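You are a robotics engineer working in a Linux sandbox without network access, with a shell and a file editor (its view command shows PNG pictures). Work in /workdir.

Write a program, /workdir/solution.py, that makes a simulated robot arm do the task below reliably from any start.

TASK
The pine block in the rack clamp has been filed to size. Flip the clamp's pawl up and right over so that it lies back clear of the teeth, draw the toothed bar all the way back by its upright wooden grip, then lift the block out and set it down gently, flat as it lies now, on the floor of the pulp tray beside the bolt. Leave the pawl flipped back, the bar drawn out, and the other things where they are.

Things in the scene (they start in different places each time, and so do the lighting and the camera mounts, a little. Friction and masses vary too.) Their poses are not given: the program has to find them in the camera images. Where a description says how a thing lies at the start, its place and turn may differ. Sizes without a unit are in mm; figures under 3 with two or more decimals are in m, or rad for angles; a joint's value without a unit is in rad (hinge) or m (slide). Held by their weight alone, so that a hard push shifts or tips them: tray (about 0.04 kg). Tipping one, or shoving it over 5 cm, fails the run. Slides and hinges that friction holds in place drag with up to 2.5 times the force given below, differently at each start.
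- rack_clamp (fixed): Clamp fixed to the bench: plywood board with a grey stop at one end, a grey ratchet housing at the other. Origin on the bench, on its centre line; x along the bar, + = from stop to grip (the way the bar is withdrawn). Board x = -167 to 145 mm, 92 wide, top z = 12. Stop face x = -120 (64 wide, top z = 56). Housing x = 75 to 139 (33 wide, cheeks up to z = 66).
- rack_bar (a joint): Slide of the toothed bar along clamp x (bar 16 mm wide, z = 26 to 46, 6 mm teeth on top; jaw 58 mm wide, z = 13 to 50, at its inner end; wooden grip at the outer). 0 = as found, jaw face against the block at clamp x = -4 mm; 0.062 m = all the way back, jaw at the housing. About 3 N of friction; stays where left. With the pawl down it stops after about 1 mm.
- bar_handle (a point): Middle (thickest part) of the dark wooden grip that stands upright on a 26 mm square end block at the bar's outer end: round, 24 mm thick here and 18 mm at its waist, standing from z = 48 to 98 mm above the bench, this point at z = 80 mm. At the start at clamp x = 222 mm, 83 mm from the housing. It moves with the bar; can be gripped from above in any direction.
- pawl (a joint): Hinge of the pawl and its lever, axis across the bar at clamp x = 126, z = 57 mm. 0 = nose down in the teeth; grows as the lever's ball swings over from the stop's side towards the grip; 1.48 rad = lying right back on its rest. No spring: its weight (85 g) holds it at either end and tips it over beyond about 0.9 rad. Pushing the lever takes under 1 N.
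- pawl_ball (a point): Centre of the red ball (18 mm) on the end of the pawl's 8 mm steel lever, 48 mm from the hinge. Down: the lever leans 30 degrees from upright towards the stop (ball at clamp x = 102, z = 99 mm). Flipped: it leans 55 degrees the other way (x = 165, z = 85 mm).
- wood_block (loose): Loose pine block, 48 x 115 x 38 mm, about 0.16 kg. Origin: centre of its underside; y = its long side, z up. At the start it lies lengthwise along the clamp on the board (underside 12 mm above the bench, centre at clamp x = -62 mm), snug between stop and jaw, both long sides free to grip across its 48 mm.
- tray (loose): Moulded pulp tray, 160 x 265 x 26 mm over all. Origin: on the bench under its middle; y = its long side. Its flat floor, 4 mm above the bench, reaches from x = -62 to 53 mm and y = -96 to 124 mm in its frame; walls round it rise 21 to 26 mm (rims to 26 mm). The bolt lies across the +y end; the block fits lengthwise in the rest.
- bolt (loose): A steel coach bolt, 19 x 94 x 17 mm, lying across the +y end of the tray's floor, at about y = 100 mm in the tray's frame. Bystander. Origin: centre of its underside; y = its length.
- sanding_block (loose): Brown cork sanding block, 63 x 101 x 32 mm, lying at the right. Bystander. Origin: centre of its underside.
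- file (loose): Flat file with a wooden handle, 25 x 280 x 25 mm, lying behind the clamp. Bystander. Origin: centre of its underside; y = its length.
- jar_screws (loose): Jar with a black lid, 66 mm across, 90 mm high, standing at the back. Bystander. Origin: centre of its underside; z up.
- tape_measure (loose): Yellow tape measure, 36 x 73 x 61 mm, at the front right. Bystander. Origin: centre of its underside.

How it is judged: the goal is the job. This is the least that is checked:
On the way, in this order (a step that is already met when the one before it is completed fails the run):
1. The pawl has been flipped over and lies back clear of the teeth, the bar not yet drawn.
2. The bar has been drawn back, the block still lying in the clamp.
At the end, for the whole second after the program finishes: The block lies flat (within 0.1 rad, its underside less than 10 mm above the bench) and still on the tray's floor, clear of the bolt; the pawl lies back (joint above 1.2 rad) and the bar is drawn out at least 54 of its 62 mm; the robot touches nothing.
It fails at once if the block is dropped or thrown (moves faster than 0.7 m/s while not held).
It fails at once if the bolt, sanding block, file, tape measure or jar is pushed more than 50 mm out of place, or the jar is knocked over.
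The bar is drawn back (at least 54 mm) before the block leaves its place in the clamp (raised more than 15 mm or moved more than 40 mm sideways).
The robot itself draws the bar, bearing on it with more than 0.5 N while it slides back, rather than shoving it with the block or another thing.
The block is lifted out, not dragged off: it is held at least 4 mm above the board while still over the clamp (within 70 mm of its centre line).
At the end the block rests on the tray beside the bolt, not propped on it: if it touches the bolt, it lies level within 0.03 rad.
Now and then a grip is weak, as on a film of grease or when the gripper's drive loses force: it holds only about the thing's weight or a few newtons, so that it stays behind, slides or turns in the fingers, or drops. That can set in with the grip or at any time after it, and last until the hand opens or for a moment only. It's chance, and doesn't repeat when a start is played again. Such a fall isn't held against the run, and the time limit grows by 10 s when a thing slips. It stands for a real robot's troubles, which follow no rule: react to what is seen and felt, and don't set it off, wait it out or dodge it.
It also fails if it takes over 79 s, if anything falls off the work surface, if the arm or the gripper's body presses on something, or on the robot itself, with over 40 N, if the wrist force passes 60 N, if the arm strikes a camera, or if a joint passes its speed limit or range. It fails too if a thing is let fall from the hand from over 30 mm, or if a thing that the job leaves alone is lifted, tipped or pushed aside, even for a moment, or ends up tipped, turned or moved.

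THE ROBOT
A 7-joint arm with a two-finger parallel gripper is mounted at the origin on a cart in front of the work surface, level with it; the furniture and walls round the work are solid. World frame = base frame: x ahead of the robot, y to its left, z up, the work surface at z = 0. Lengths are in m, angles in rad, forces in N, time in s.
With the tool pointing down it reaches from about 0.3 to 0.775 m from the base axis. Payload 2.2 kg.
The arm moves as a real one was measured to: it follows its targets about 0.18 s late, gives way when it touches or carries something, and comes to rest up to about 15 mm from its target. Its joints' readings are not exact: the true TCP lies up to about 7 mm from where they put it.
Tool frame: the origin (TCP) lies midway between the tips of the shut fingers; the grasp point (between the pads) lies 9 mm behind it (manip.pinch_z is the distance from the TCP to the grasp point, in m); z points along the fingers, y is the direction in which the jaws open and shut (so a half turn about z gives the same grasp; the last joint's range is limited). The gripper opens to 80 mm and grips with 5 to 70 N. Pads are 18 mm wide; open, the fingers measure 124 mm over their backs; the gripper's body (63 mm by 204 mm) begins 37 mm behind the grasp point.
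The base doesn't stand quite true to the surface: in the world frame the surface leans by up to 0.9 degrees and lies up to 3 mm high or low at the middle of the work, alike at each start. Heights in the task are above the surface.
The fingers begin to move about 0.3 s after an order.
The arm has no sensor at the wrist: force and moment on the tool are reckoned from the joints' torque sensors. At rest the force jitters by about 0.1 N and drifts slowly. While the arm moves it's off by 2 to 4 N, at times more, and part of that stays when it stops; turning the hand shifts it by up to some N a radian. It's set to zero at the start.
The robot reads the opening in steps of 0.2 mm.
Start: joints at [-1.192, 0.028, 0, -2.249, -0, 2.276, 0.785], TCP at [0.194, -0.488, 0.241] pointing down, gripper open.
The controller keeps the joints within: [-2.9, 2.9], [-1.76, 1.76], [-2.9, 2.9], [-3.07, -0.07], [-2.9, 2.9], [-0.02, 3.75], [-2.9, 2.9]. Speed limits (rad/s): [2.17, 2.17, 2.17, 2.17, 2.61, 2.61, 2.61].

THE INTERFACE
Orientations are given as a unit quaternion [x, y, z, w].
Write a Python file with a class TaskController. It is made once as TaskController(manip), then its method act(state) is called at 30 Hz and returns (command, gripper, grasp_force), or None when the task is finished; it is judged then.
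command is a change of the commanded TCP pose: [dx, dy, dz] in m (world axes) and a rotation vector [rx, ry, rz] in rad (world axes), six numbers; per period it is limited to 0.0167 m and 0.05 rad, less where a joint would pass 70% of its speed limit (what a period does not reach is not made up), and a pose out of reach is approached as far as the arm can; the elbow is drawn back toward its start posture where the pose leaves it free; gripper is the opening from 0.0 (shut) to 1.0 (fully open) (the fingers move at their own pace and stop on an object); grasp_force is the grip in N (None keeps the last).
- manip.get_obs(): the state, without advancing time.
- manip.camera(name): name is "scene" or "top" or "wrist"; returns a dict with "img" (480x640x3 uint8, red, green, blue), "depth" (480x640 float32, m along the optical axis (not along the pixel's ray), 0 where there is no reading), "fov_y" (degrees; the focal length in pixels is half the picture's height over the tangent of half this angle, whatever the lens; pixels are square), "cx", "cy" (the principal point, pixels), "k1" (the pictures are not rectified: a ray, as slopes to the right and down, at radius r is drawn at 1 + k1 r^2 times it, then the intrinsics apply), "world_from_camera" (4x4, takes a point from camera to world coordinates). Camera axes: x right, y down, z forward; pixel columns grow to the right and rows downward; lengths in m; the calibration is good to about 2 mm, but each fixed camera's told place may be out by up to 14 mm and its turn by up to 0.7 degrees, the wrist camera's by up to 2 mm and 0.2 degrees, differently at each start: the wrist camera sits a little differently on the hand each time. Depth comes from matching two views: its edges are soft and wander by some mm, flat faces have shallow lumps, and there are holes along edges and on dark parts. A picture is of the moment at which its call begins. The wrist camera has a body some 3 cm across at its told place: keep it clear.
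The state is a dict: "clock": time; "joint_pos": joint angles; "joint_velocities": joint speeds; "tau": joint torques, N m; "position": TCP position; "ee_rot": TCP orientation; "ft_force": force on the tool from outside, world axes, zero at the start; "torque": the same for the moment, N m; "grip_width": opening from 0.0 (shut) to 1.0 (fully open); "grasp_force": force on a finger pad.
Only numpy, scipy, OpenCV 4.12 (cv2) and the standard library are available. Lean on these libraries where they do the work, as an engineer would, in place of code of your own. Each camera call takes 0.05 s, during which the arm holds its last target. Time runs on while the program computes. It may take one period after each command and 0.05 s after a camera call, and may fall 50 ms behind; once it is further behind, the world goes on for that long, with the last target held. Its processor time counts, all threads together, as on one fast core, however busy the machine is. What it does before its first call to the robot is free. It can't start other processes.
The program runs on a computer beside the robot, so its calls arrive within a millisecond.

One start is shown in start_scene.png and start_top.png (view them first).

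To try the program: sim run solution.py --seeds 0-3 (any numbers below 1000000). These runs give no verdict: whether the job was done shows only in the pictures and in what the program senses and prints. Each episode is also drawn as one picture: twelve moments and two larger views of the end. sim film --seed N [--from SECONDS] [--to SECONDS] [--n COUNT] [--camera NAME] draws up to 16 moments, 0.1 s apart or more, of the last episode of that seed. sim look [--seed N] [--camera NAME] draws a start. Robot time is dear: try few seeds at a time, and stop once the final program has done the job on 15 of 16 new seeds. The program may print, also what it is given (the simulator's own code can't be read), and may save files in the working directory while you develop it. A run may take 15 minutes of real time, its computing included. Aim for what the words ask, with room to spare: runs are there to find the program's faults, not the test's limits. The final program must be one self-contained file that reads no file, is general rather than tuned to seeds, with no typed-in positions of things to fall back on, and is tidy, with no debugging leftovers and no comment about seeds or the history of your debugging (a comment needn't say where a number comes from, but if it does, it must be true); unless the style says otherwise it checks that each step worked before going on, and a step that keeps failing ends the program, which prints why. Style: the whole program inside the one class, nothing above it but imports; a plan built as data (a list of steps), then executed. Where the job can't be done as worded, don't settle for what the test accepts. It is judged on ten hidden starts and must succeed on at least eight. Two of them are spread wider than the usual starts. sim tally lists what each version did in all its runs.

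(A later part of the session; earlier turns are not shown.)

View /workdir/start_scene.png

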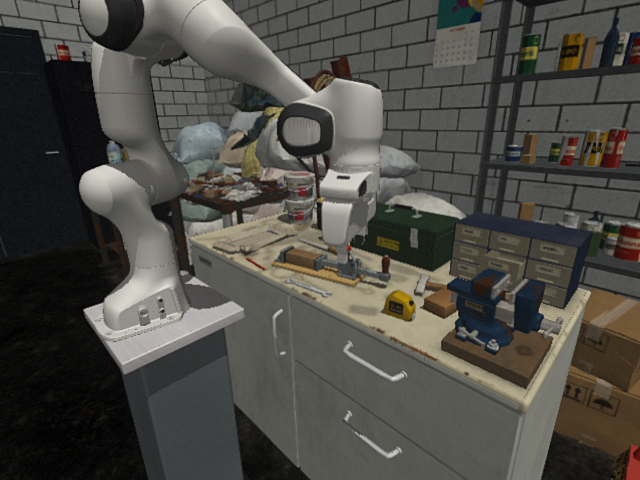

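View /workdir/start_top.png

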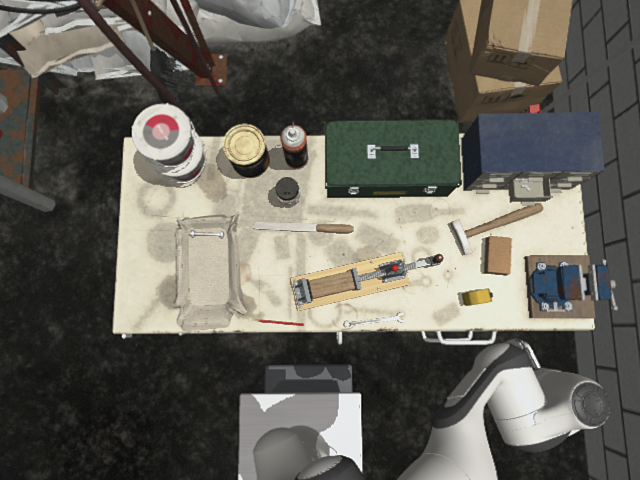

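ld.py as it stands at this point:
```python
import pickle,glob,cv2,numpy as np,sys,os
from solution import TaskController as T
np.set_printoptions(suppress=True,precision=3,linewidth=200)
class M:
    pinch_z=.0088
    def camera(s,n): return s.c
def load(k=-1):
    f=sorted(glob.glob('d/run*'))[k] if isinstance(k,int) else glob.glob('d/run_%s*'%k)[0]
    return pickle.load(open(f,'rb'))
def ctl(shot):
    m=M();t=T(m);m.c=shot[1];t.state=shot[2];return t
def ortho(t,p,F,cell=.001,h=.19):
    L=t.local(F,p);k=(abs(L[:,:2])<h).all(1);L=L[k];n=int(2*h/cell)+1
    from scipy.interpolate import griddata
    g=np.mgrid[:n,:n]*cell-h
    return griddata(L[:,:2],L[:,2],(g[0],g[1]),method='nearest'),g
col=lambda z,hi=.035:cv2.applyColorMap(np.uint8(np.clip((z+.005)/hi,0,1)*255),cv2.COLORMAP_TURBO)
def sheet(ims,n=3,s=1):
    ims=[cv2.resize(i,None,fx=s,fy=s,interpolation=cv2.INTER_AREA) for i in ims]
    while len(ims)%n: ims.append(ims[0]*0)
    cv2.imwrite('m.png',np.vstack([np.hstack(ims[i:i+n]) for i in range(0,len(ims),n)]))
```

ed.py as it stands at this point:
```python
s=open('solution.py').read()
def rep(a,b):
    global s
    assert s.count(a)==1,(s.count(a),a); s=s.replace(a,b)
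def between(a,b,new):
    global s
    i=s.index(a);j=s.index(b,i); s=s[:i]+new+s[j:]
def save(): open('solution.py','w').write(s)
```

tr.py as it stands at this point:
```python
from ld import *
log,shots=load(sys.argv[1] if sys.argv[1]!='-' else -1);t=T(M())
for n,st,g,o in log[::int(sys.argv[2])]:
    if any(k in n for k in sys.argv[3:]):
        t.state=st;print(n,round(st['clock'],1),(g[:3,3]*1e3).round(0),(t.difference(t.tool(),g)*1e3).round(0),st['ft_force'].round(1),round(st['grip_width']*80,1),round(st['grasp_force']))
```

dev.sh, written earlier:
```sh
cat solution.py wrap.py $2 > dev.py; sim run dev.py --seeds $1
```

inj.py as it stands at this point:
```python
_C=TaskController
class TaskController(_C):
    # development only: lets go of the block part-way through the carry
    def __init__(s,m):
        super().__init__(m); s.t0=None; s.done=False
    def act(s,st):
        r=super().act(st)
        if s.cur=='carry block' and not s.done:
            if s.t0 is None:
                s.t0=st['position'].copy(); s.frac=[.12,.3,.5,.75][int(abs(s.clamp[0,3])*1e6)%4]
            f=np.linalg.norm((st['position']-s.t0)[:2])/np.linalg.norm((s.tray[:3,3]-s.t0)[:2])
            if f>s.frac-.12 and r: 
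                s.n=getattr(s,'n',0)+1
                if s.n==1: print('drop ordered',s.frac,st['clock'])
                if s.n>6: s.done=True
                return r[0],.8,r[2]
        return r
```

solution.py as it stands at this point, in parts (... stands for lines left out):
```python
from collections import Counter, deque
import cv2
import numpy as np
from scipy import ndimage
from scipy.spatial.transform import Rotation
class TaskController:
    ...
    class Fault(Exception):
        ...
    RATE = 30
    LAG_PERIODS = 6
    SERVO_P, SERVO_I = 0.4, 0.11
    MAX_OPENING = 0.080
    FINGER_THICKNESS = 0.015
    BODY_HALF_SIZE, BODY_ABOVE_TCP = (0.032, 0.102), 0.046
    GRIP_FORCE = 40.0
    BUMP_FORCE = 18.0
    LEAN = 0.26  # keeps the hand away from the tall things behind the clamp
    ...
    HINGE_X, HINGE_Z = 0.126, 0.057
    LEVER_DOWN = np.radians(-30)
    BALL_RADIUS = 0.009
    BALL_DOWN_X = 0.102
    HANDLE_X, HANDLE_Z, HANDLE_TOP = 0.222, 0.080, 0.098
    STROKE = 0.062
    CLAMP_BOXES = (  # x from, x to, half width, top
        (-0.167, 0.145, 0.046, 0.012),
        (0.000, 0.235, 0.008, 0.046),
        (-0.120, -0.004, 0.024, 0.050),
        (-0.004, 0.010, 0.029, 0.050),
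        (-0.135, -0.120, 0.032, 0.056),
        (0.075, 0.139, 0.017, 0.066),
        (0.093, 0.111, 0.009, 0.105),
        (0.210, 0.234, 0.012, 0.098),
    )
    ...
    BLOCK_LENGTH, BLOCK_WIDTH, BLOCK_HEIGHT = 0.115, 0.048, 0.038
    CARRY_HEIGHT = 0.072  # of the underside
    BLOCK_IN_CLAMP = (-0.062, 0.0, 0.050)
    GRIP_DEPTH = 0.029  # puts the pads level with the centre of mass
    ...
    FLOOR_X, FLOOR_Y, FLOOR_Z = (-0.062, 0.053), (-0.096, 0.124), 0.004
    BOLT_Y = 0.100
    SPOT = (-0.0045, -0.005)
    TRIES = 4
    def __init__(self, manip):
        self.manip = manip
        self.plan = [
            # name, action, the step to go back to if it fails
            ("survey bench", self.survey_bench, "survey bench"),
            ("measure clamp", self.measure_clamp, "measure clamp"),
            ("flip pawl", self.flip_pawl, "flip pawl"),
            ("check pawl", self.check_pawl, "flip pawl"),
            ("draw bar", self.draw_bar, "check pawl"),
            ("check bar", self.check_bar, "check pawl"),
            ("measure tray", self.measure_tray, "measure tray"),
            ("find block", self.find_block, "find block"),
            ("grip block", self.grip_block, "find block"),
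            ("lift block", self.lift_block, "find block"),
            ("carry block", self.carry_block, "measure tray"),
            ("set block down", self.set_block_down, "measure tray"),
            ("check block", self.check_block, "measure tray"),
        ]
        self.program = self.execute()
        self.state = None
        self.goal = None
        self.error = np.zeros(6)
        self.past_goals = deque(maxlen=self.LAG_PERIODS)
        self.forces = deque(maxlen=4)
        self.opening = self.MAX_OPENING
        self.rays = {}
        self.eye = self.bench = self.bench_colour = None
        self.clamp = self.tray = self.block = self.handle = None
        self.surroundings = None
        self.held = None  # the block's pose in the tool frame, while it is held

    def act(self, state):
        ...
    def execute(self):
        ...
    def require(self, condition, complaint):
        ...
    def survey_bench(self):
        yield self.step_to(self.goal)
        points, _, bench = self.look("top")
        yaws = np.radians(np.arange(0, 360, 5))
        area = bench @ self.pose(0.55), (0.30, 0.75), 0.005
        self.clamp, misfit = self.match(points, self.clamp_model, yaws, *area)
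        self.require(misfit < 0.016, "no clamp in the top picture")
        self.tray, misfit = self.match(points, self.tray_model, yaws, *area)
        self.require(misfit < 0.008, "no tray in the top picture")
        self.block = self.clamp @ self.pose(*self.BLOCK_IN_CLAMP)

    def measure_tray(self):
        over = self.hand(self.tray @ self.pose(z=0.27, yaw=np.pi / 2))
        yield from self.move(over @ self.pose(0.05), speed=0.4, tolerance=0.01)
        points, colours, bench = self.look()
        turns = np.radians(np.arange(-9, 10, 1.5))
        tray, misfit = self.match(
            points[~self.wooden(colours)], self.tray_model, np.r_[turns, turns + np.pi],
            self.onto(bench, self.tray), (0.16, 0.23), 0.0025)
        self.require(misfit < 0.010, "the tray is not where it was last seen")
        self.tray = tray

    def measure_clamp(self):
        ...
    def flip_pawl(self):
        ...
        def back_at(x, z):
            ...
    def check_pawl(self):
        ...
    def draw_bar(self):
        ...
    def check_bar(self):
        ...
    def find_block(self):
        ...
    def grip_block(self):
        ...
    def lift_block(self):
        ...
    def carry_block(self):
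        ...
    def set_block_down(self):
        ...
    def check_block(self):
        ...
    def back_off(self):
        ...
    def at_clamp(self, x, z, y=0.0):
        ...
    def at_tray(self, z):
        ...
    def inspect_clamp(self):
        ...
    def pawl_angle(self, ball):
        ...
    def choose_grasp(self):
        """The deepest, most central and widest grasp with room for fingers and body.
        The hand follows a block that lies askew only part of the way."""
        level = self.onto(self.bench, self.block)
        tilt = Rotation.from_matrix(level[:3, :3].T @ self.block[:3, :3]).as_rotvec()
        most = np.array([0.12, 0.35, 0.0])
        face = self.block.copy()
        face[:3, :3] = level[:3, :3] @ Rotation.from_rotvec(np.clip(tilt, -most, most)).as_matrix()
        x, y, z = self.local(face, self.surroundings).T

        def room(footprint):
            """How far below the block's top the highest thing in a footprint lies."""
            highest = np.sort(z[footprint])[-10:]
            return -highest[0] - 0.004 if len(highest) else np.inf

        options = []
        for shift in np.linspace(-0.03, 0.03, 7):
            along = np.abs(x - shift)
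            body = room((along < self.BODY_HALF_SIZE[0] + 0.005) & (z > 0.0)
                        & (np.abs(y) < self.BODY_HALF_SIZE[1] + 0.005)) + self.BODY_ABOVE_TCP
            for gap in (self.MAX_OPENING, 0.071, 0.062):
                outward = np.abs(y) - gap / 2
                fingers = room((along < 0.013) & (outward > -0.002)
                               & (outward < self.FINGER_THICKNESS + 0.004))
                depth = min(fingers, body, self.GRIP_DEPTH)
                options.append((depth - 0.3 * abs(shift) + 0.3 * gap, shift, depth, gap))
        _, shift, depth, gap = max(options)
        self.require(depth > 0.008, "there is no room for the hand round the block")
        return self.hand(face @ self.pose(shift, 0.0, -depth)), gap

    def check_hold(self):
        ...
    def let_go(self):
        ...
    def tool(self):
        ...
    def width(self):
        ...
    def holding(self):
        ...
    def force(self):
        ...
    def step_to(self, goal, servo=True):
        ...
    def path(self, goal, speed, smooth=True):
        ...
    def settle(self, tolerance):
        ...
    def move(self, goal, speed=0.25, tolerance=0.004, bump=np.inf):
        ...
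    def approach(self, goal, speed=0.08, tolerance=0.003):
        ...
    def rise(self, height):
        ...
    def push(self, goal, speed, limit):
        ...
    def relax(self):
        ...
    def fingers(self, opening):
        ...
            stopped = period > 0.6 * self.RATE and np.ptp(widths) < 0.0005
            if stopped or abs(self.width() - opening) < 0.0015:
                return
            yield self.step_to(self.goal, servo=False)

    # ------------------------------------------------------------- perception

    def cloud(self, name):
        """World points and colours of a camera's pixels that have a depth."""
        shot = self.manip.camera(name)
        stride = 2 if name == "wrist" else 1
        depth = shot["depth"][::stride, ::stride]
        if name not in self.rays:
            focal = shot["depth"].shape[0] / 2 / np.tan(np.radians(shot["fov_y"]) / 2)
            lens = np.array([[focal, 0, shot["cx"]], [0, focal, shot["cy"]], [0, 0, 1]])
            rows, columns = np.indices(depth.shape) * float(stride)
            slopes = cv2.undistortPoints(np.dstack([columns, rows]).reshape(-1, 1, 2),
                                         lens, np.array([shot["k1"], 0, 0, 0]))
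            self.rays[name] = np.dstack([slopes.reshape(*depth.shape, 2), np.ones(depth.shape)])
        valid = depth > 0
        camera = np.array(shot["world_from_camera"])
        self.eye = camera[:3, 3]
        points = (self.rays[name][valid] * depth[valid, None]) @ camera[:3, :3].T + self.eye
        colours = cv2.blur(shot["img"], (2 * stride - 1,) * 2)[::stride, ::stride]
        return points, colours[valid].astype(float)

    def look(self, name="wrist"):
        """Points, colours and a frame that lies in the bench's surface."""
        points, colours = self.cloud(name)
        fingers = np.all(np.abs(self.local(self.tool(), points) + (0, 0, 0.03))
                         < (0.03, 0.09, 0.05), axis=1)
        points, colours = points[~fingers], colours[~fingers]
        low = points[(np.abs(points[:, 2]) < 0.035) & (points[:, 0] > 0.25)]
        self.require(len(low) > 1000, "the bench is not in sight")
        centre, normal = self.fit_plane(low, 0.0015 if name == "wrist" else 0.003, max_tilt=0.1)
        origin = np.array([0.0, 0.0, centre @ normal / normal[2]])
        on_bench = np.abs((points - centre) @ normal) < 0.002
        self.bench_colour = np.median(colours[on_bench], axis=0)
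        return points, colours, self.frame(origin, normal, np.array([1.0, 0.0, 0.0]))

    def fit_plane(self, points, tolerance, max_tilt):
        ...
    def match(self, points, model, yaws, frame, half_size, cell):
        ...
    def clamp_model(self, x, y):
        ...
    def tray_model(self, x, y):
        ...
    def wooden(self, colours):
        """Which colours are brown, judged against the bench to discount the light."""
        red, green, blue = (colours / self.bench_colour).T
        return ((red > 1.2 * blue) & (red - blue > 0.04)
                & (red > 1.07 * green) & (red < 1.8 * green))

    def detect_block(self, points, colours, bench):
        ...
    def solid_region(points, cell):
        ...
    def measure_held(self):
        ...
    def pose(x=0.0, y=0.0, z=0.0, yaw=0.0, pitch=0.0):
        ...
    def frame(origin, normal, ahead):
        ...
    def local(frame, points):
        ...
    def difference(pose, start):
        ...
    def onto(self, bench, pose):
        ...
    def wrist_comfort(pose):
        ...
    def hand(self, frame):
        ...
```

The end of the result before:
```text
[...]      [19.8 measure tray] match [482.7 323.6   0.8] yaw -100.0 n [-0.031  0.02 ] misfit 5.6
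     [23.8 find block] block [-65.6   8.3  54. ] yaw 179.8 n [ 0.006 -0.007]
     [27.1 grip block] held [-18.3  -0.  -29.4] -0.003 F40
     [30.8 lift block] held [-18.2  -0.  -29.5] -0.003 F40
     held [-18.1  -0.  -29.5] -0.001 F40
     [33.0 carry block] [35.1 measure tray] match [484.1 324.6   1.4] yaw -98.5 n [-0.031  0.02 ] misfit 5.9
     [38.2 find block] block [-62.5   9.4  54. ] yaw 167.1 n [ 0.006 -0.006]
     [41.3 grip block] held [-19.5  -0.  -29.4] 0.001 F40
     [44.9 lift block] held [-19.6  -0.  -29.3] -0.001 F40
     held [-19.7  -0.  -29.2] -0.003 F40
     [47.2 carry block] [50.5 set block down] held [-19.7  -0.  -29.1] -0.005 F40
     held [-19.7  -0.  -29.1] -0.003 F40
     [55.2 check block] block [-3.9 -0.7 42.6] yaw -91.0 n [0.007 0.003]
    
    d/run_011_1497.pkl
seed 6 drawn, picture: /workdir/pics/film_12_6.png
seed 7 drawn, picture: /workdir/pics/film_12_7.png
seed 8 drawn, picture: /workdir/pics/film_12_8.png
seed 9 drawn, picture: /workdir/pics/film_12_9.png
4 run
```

```bash
cd /workdir; python3 - <<'E'
from ld import *
ims=[]
for k in('008','009','010','011'):
  log,shots=load(k)
  sh=[s for s in shots if s[0] in('measure tray',)][1] if k<'010' else [s for s in shots if s[0] in('find block',)][1]
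  t=ctl(sh);p,c,b=t.look();im=sh[1]['img']
  m=t.wooden(cv2.blur(im,(3,3)).reshape(-1,3).astype(float)).reshape(480,640)
  ims+=[im[...,::-1].copy(),np.dstack([m*np.uint8(255)]*3)]
  print(t.detect_block(p,c,b))
sheet(ims,4,.7)
log,shots=load('008');sh=[s for s in shots if s[0]=='find block'][0]
t=ctl(sh);p,c,b=t.look();B=t.detect_block(p,c,b);L=t.local(B,p);k=(abs(L[:,0])<.03)&(abs(L[:,1])>.036)&(abs(L[:,1])<.06)&(L[:,2]>-.03);print(k.sum(),L[k][::max(1,k.sum()//15)])
E
```

View /workdir/m.png

```text
[[-0.999 -0.028 -0.027  0.501]
 [ 0.028 -1.     0.012  0.341]
 [-0.027  0.011  1.     0.043]
 [ 0.     0.     0.     1.   ]]
[[-0.997 -0.074 -0.027  0.479]
 [ 0.074 -0.997  0.017  0.365]
 [-0.028  0.015  0.999  0.041]
 [ 0.     0.     0.     1.   ]]
[[ 0.453 -0.891 -0.021  0.481]
 [ 0.892  0.452  0.023  0.075]
 [-0.011 -0.029  1.     0.054]
 [ 0.     0.     0.     1.   ]]
[[ 0.077 -0.997 -0.02   0.536]
 [ 0.997  0.076  0.024 -0.012]
 [-0.023 -0.022  1.     0.056]
 [ 0.     0.     0.     1.   ]]
9 [[-0.018 -0.055  0.08 ]
 [-0.015 -0.049  0.084]
 [-0.02  -0.052  0.078]
 [-0.022 -0.054  0.075]
 [-0.014 -0.05   0.086]
 [-0.022 -0.045  0.081]
 [-0.025 -0.046  0.082]
 [-0.027 -0.046  0.083]
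 [-0.027 -0.044  0.086]]
```

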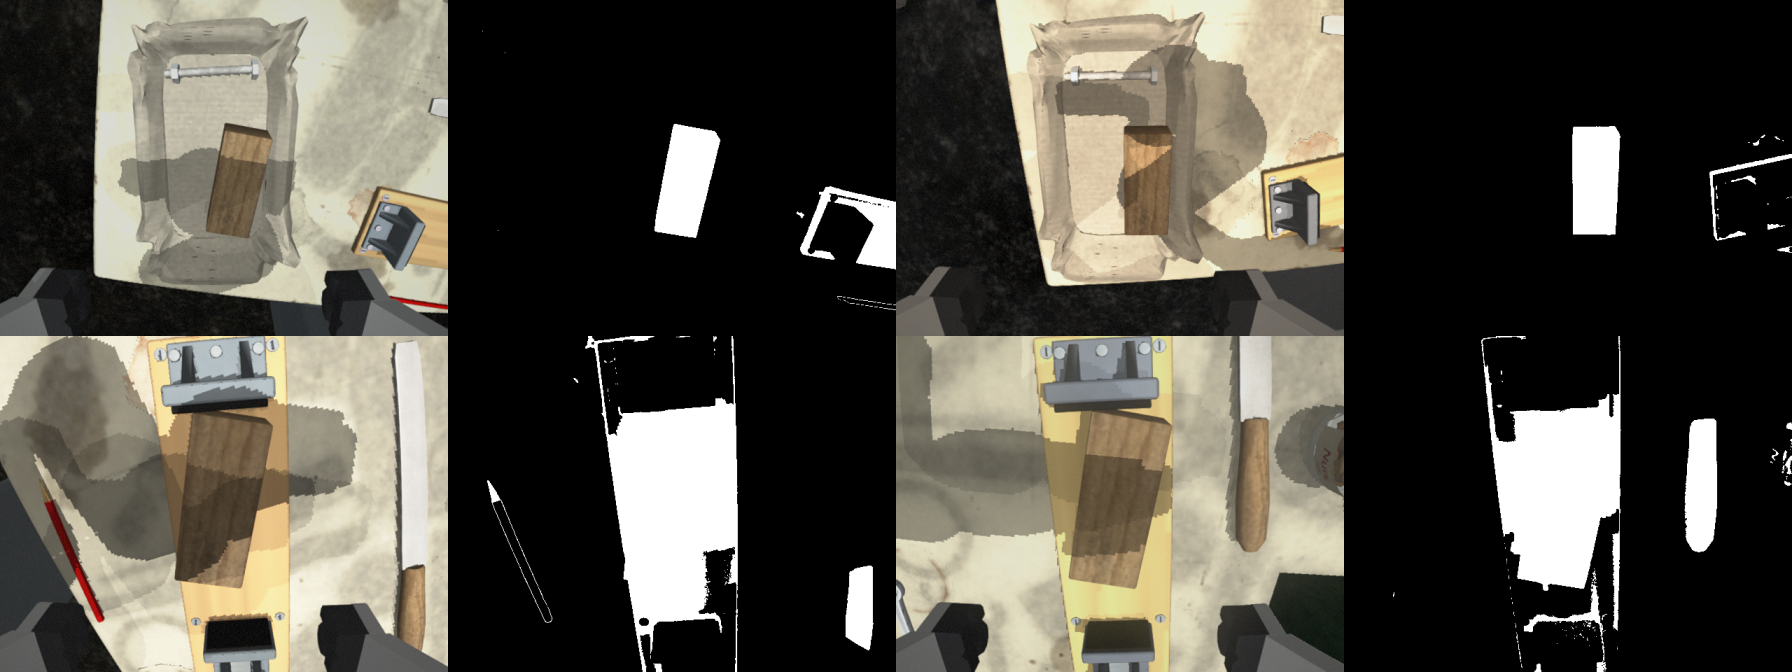

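```bash
cd /workdir; python3 - <<'E'
from ed import *
between("        valid = depth > 0","        low = points",'''        camera = np.array(shot["world_from_camera"])
        self.eye = camera[:3, 3]
        points = (self.rays[name] * depth[..., None]) @ camera[:3, :3].T + self.eye
        valid = depth > 0
        if hide_fingers:
            offset = np.abs(self.local(self.tool() @ self.pose(z=-0.03), points))
            fingers = valid & np.all(offset < (0.03, 0.09, 0.045), axis=2)
            valid &= ~ndimage.maximum_filter(fingers, 13)
        colours = cv2.blur(shot["img"], (2 * stride - 1,) * 2)[::stride, ::stride]
        return points[valid], colours[valid].astype(float)

    def look(self, name="wrist"):
        """Points, colours and a frame that lies in the bench's surface."""
        points, colours = self.cloud(name, hide_fingers=name == "wrist")
''')
rep("def cloud(self, name):","def cloud(self, name, hide_fingers=False):")
rep("""        tray, misfit = self.match(
            points[~self.wooden(colours)],""","""        not_block = ~self.wooden(colours) & (self.local(bench, points)[:, 2] < 0.03)
        tray, misfit = self.match(
            points[not_block],""")
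rep("1.07 * green","1.04 * green")
rep("x, y, z = self.local(face, self.surroundings).T","x, y, z = self.local(face, self.surroundings).T")
save()
E
python3 - <<'E'
from ld import *
for k in('004','005','006','007','008','009','010','011'):
  log,shots=load(k)
  for sh in shots:
    t=ctl(sh)
    if sh[0]=='survey bench':
        p,_,b=t.look('top');tr,mf=t.match(p,t.tray_model,np.radians(np.arange(0,360,5)),b@t.pose(.55),(.3,.75),.005)
    if sh[0]=='measure tray':
        p,c,b=t.look();tu=np.radians(np.arange(-9,10,1.5));nb=~t.wooden(c)&(t.local(b,p)[:,2]<.03)
        print(k,[(r[0][:2,3],round(r[1]*1e3,1)) for r in [t.match(p[nb],t.tray_model,tu+f,t.onto(b,tr),(.16,.23),.0025) for f in(0,np.pi)]])
    if sh[0] in('find block','check block') or (sh[0]=='measure tray'):
        p,c,b=t.look();B=t.detect_block(p,c,b)
        if B is not None:
            t.block,t.bench,t.surroundings=B,b,p;g,gap=t.choose_grasp();print('    ',k,sh[0],t.local(B,g[:3,3]),gap)
E
sed -i 's/\[.12,.3,.5,.75\]\[int(abs(s.clamp\[0,3\])\*1e6)%4\]/[.2,.28,.36,.45,.55,.65][int(abs(s.clamp[0,3])*1e6)%6]/' inj.py; bash dev.sh 10-13 inj.py
```

```text
004 [(array([0.521, 0.381]), np.float64(4.8)), (array([0.524, 0.389]), np.float64(6.0))]
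     004 find block [-0.     0.    -0.029] 0.08
     004 check block [-0.    -0.    -0.028] 0.08
005 [(array([0.508, 0.303]), np.float64(5.0)), (array([0.511, 0.31 ]), np.float64(5.9))]
     005 find block [-0.     0.    -0.029] 0.08
     005 check block [ 0.    -0.    -0.028] 0.08
006 [(array([0.536, 0.392]), np.float64(5.5)), (array([0.544, 0.401]), np.float64(6.5))]
     006 find block [-0.     0.    -0.029] 0.08
     006 check block [-0.    -0.    -0.027] 0.08
007 [(array([0.537, 0.332]), np.float64(4.8)), (array([0.541, 0.339]), np.float64(6.0))]
     007 find block [ 0.    -0.    -0.029] 0.08
     007 check block [ 0.     0.    -0.028] 0.08
008 [(array([0.509, 0.361]), np.float64(4.8)), (array([0.51 , 0.371]), np.float64(5.8))]
     008 find block [ 0.     0.    -0.029] 0.08
008 [(array([0.509, 0.361]), np.float64(7.4)), (array([0.51 , 0.369]), np.float64(8.0))]
     008 measure tray [ 0.     0.    -0.013] 0.08
008 [(array([0.509, 0.361]), np.float64(7.4)), (array([0.51 , 0.369]), np.float64(8.1))]
     008 measure tray [-0.    -0.    -0.014] 0.08
008 [(array([0.509, 0.361]), np.float64(7.2)), (array([0.51 , 0.369]), np.float64(7.9))]
     008 measure tray [-0.     0.    -0.014] 0.08
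008 [(array([0.509, 0.361]), np.float64(7.3)), (array([0.51 , 0.369]), np.float64(8.0))]
     008 measure tray [-0.     0.    -0.013] 0.08
009 [(array([0.494, 0.398]), np.float64(5.3)), (array([0.5  , 0.408]), np.float64(6.3))]
     009 find block [ 0.    -0.    -0.029] 0.08
009 [(array([0.496, 0.393]), np.float64(7.3)), (array([0.499, 0.4  ]), np.float64(8.2))]
     009 measure tray [-0.    -0.    -0.013] 0.08
009 [(array([0.494, 0.393]), np.float64(7.5)), (array([0.5  , 0.403]), np.float64(8.3))]
     009 measure tray [-0.     0.    -0.014] 0.08
009 [(array([0.496, 0.393]), np.float64(7.4)), (array([0.5  , 0.403]), np.float64(8.2))]
     009 measure tray [-0.    -0.    -0.013] 0.08
009 [(array([0.496, 0.393]), np.float64(7.5)), (array([0.499, 0.4  ]), np.float64(8.3))]
     009 measure tray [ 0.    -0.    -0.013] 0.08
010 [(array([0.544, 0.33 ]), np.float64(4.9)), (array([0.546, 0.338]), np.float64(5.9))]
     010 find block [ 0.    -0.    -0.029] 0.08
010 [(array([0.544, 0.327]), np.float64(4.8)), (array([0.546, 0.338]), np.float64(5.9))]
     010 find block [ 0.    -0.    -0.029] 0.08
     010 check block [-0.    -0.    -0.029] 0.071
011 [(array([0.487, 0.333]), np.float64(5.7)), (array([0.483, 0.324]), np.float64(4.6))]
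     011 find block [-0.     0.    -0.029] 0.08
011 [(array([0.487, 0.333]), np.float64(6.1)), (array([0.483, 0.324]), np.float64(5.4))]
     011 find block [-0.    -0.    -0.029] 0.08
     011 check block [ 0.     0.    -0.029] 0.071
seed 10: ran (57.13 s, 1.05 s of it while the program computed)
  peaks (forces smoothed over 0.04 s; joint_speed as a share of its limit): {'wrist_N': 15.55, 'joint_speed': 0.63}
  printed:
    drop ordered 0.55 37.5667
    38.0 s: 'carry block' failed: the block has slipped out of the fingers
    55.7 s: done.
    [0.0 survey bench] match [457.5  32.5  -1.4] yaw -100.0 n [-0.002  0.002] misfit 7.0
     match [492.5 357.5  -2.1] yaw -90.0 n [-0.002  0.002] misfit 5.6
     [0.0 measure clamp] ball [109.3   2.8 104.7] a=0.19 handle [228.    4.6 103.6]
     [3.8 flip pawl] [11.7 check pawl] ball [164.4  -0.2  84.7] a=1.47 handle [220.1  -0.2  95.8]
     [13.1 draw bar] [22.2 check bar] ball [165.   -0.6  84.6] a=1.48 handle [281.   -1.1  95.6]
     [24.2 measure tray] match [498.7 351.3  -0.8] yaw -93.0 n [-0.03   0.016] misfit 4.9
     [27.9 find block] block [-63.1   0.8  51.9] yaw 179.1 n [ 0.005 -0.003]
     [30.5 grip block] held [  0.1   0.  -29.7] -0.007 F40
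     [34.2 lift block] held [ -0.1  -0.  -29.7] -0.006 F40
     held [ -0.1  -0.  -29.7] -0.006 F40
     [36.5 carry block] [39.6 measure tray] match [500.  352.5  -0.4] yaw -93.0 n [-0.029  0.017] misfit 7.3
     [41.2 find block] block [ 21.6 -15.5  42.7] yaw -88.4 n [0.001 0.004]
     [43.0 grip block] held [ -4.2  -0.  -13.3] 0.002 F40
     [47.0 lift block] held [ -4.2  -0.  -13.2] -0.001 F40
     held [ -4.1  -0.  -13.3] 0.003 F40
     [49.3 carry block] [50.3 set block down] held [ -4.1  -0.  -13.3] 0.003 F40
     held [ -4.1  -0.  -13.3] 0.003 F40
     [54.6 check block] block [-5.1 -2.1 42.7] yaw -90.2 n [0.005 0.002]
    
    d/run_013_1615.pkl
seed 11: ran (57.55 s, 0.95 s of it while the program computed)
  peaks (forces smoothed over 0.04 s; joint_speed as a share of its limit): {'wrist_N': 18.42, 'joint_speed': 0.67}
  printed:
    drop ordered 0.65 37.6167
    38.0 s: 'carry block' failed: the block has slipped out of the fingers
    44.6 s: 'find block' failed: the block is not in sight with a broad face up
    48.3 s: 'find block' failed: the block is not in sight with a broad face up
    52.0 s: 'find block' failed: the block is not in sight with a broad face up
    55.7 s: 'find block' failed: the block is not in sight with a broad face up
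    Giving up: 'find block' failed 4 times.
    [0.0 survey bench] match [452.5  52.5  -1. ] yaw -105.0 n [-0.002  0.012] misfit 9.1
     match [477.5 407.5  -5.2] yaw -90.0 n [-0.002  0.012] misfit 5.7
     [0.0 measure clamp] ball [101.7  14.9 102.7] a=0.04 handle [220.8  19.3 100.9]
     [3.3 flip pawl] [11.3 check pawl] ball [164.3  -0.1  84.9] a=1.47 handle [220.4   0.4  95.6]
     [12.9 draw bar] [22.0 check bar] ball [165.8  -0.4  84.9] a=1.48 handle [281.4  -0.5  95.5]
     [24.0 measure tray] match [503.5 403.8   2.3] yaw -90.0 n [-0.029  0.003] misfit 5.8
     [27.8 find block] block [-63.7   8.8  52.6] yaw 179.8 n [ 0.008 -0.011]
     [30.3 grip block] held [  0.1   0.  -29.5] -0.006 F40
     [34.1 lift block] held [  0.1   0.  -29.4] -0.006 F40
     held [  0.1   0.  -29.4] -0.007 F40
     [36.3 carry block] [39.6 measure tray] match [502.3 405.    1.6] yaw -90.0 n [-0.027  0.009] misfit 7.2
     [41.2 find block] block None
     block None
     [45.1 find block] block None
     block None
     [48.9 find block] block None
     block None
     [52.5 find block] block None
     block None
    
    d/run_015_1616.pkl
seed 12: ran (57.14 s, 1.02 s of it while the program computed)
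  peaks (forces smoothed over 0.04 s; joint_speed as a share of its limit): {'wrist_N': 17.06, 'joint_speed': 0.65}
  printed:
    drop ordered 0.36 37.3917
    37.8 s: 'carry block' failed: the block has slipped out of the fingers
    55.7 s: done.
    [0.0 survey bench] match [447.5  92.5  -6.8] yaw -100.0 n [-0.013  0.007] misfit 7.2
     match [517.5 412.5  -8. ] yaw -90.0 n [-0.013  0.007] misfit 5.3
     [0.0 measure clamp] ball [118.    4.8 112.2] a=0.38 handle [235.9   7.7 111.2]
     [3.5 flip pawl] [11.2 check pawl] ball [164.7  -0.2  84.3] a=1.48 handle [220.3  -0.3  95.4]
     [12.7 draw bar] [21.7 check bar] ball [165.9  -0.9  84.1] a=1.50 handle [281.2  -1.1  95.5]
     [23.8 measure tray] match [520.8 396.3   5.4] yaw -88.5 n [-0.029 -0.001] misfit 5.2
     [27.5 find block] block [-65.5   0.   50.5] yaw 179.0 n [ 0.002 -0.005]
     [30.6 grip block] held [  0.2   0.  -29.1] -0.009 F40
     [34.3 lift block] held [ -0.2  -0.  -29.1] -0.008 F40
     held [ -0.2  -0.  -29.1] -0.008 F40
     [36.5 carry block] [39.5 measure tray] match [522.1 395.1   6.1] yaw -88.5 n [-0.023  0.003] misfit 5.6
     [41.2 find block] block [104.5 -39.3  56. ] yaw -61.0 n [ 0.161 -0.005]
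     [43.1 grip block] held [ -4.7  -0.  -29.1] 0.003 F40
     [46.4 lift block] held [ -4.8  -0.  -29. ] 0.001 F40
     held [ -4.8  -0.  -29.1] 0.003 F40
     [48.6 carry block] [49.9 set block down] held [ -4.7  -0.  -29. ] 0.001 F40
     held [ -4.8  -0.  -29. ] 0.001 F40
     [54.7 check block] block [-5.1 -1.2 38.9] yaw -89.7 n [-0.009 -0.003]
    
    d/run_012_1617.pkl
seed 13: ran (57.78 s, 1.01 s of it while the program computed)
  peaks (forces smoothed over 0.04 s; joint_speed as a share of its limit): {'wrist_N': 18.88, 'joint_speed': 0.66}
  printed:
    drop ordered 0.2 33.5583
    34.0 s: 'carry block' failed: the block has slipped out of the fingers
    56.4 s: done.
    [0.0 survey bench] match [ 497.5 -107.4    9.9] yaw -95.0 n [-0.01  0.01] misfit 9.0
     match [542.5 287.5   6.2] yaw -85.0 n [-0.01  0.01] misfit 5.4
     [0.0 measure clamp] ball [116.8 -11.7  95.6] a=0.29 handle [235.1 -13.4  94.9]
     [3.8 flip pawl] [10.1 check pawl] ball [164.9  -1.   84.8] a=1.48 handle [220.7  -1.1  95.9]
     [11.1 draw bar] [18.0 check bar] ball [164.7  -1.1  84.9] a=1.47 handle [280.4  -2.5  95.7]
     [20.0 measure tray] match [542.6 273.6   1.8] yaw -82.0 n [-0.031  0.023] misfit 4.9
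     [24.0 find block] block [-66.5  10.1  54. ] yaw 179.0 n [ 0.008 -0.009]
     [26.8 grip block] held [  1.3   0.  -29.7] -0.002 F40
     [30.6 lift block] held [  1.2   0.  -27.5] -0.003 F40
     held [  1.2   0.  -27.5] -0.004 F40
     [32.9 carry block] [35.7 measure tray] match [541.5 272.2   2.2] yaw -82.0 n [-0.03   0.023] misfit 4.8
     [37.9 find block] block None
     block [-242.1   -0.2   44.6] yaw -42.2 n [ 0.008 -0.007]
     [42.0 grip block] held [ -1.3  -0.  -30.7] -0.009 F40
     [46.6 lift block] held [ -1.3  -0.  -30.6] -0.009 F35
     held [ -1.3  -0.  -30.6] -0.008 F35
     [48.9 carry block] [50.7 set block down] held [ -1.3  -0.  -30.5] -0.008 F35
     held [ -1.3  -0.  -30.5] -0.009 F35
     [55.2 check block] block [-1.6 -3.  42.8] yaw -90.6 n [0.001 0.001]
    
    d/run_014_1619.pkl
seed 10 drawn, picture: /workdir/pics/film_16_10.png
seed 11 drawn, picture: /workdir/pics/film_16_11.png
seed 12 drawn, picture: /workdir/pics/film_16_12.png
seed 13 drawn, picture: /workdir/pics/film_16_13.png
4 run
```

```bash
cd /workdir; python3 - <<'E'
from ld import *
ims=[]
for k in('015','014','012'):
  log,shots=load(k)
  ims+=[s[1]['img'][...,::-1].copy() for s in shots if s[0] in('find block',)][1:3]
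  if k=='015':
    sh=[s for s in shots if s[0]=='find block'][1]
    t=ctl(sh);o=t.solid_region
    def sr(p,c):
        r=o(p,c)
        if len(r)>100:print('   size',np.sqrt(12*np.linalg.eigvalsh(np.cov(r.T))))
        return r
    t.solid_region=sr;t.detect_block(*t.look())
sheet(ims,3,.8)
E
python3 tr.py 014 3 lift | head -30
```

View /workdir/m.png

```text
   size [0.038 0.114]
lift block 30.7 [503. -57.  29.] [ 1. -0. -3.  0.  0. -1.] [ 7.8 -1.6 -0.1] 47.5 20
lift block 30.8 [503. -57.  34.] [ 1. -0. -7.  0.  0. -1.] [ 8.  -1.6 -0. ] 47.5 17
lift block 30.9 [503. -57.  39.] [  1.  -0. -13.   0.  -0.  -1.] [ 7.7 -1.6 -0.4] 47.5 17
lift block 31.0 [503. -57.  44.] [  1.  -0. -17.  -0.  -1.  -1.] [ 7.6 -1.9 -1.2] 47.5 17
lift block 31.1 [503. -57.  45.] [  3.  -0. -16.  -1.  -5.  -1.] [ 6.9 -1.2 -1.1] 47.5 40
lift block 31.2 [503. -57.  45.] [  4.  -0. -11.  -1.  -8.  -1.] [ 8.4 -2.8 -2.7] 47.5 40
lift block 31.3 [503. -57.  45.] [ 5. -1. -6. -1. -7. -1.] [ 8.  -2.9 -1.8] 47.5 40
lift block 31.4 [503. -57.  45.] [ 6. -1. -2. -1. -5. -1.] [ 8.8 -1.5 -1.8] 47.5 40
lift block 31.5 [503. -57.  45.] [ 6. -1.  1. -1. -4. -2.] [ 6.2 -1.6 -1.4] 47.5 40
lift block 31.6 [503. -57.  45.] [ 5. -1.  1. -1. -2. -2.] [ 8.  -2.2 -1.4] 47.5 40
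lift block 31.7 [503. -57.  45.] [ 3. -0.  0. -1.  1. -2.] [ 9.2 -2.5 -1.6] 47.5 40
lift block 31.8 [503. -58.  46.] [ 1. -0. -2. -0.  5. -2.] [ 9.2 -1.7 -0.9] 47.5 40
lift block 32.0 [503. -60.  54.] [  1.   2. -10.   2.   5.  -2.] [ 9.2 -1.7  0.9] 47.5 40
lift block 32.1 [502. -64.  68.] [  2.   6. -22.   5.  -1.  -2.] [ 8.5 -2.  -0.5] 47.5 40
lift block 32.2 [501. -67.  80.] [  4.   8. -29.   7.  -8.  -4.] [ 7.8 -1.4 -3.1] 47.5 40
lift block 32.3 [501. -68.  85.] [  5.   6. -24.   6.  -9.  -9.] [ 9.5 -0.6 -0.7] 47.5 40
lift block 32.4 [501. -68.  85.] [  5.   3. -11.   4.  -8. -12.] [ 7.  -1.6 -1.3] 47.5 40
lift block 32.5 [501. -68.  85.] [  5.   1.  -0.   1.  -8. -13.] [ 8.4 -1.8 -0.6] 47.5 40
lift block 32.6 [501. -68.  85.] [  2.   1.   5.   0.  -6. -12.] [ 7.3 -1.1 -1.9] 47.5 40
lift block 32.7 [501. -68.  85.] [ -0.   1.   5.  -0.  -3. -10.] [ 8.  -1.4 -0.9] 47.5 40
lift block 32.8 [501. -68.  85.] [-3.  2.  3. -0.  3. -9.] [ 8.6 -2.8 -1.3] 47.5 40
lift block 46.6 [511. 118.  13.] [ 1.  1. -1. -1. -1.  2.] [ 8.  -3.7  1.1] 47.5 40
lift block 46.8 [511. 118.  16.] [ 1.  1. -4. -1. -1.  2.] [ 7.6 -3.7  2.2] 47.5 35
lift block 46.9 [511. 118.  21.] [ 1.  1. -9. -1. -1.  2.] [ 7.6 -3.8  2.2] 47.5 35
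lift block 47.0 [511. 118.  26.] [  1.   1. -14.  -1.  -1.   2.] [ 8.1 -3.9  1.2] 47.5 35
lift block 47.1 [511. 118.  30.] [  2.   1. -17.  -1.  -3.   1.] [ 7.5 -3.7 -1.9] 47.5 35
lift block 47.2 [511. 118.  31.] [  4.   0. -15.  -0.  -7.   0.] [ 3.9 -4.6 -2.3] 47.5 35
lift block 47.3 [511. 118.  31.] [  5.   1. -10.  -0.  -9.  -0.] [ 3.4 -3.1 -2. ] 47.5 35
lift block 47.4 [511. 118.  31.] [ 6.  1. -4. -1. -8. -1.] [ 5.9 -2.6 -0.9] 47.5 35
lift block 47.5 [511. 118.  31.] [ 6.  1. -0. -1. -6. -1.] [ 6.6 -4.  -1.4] 47.5 35
```

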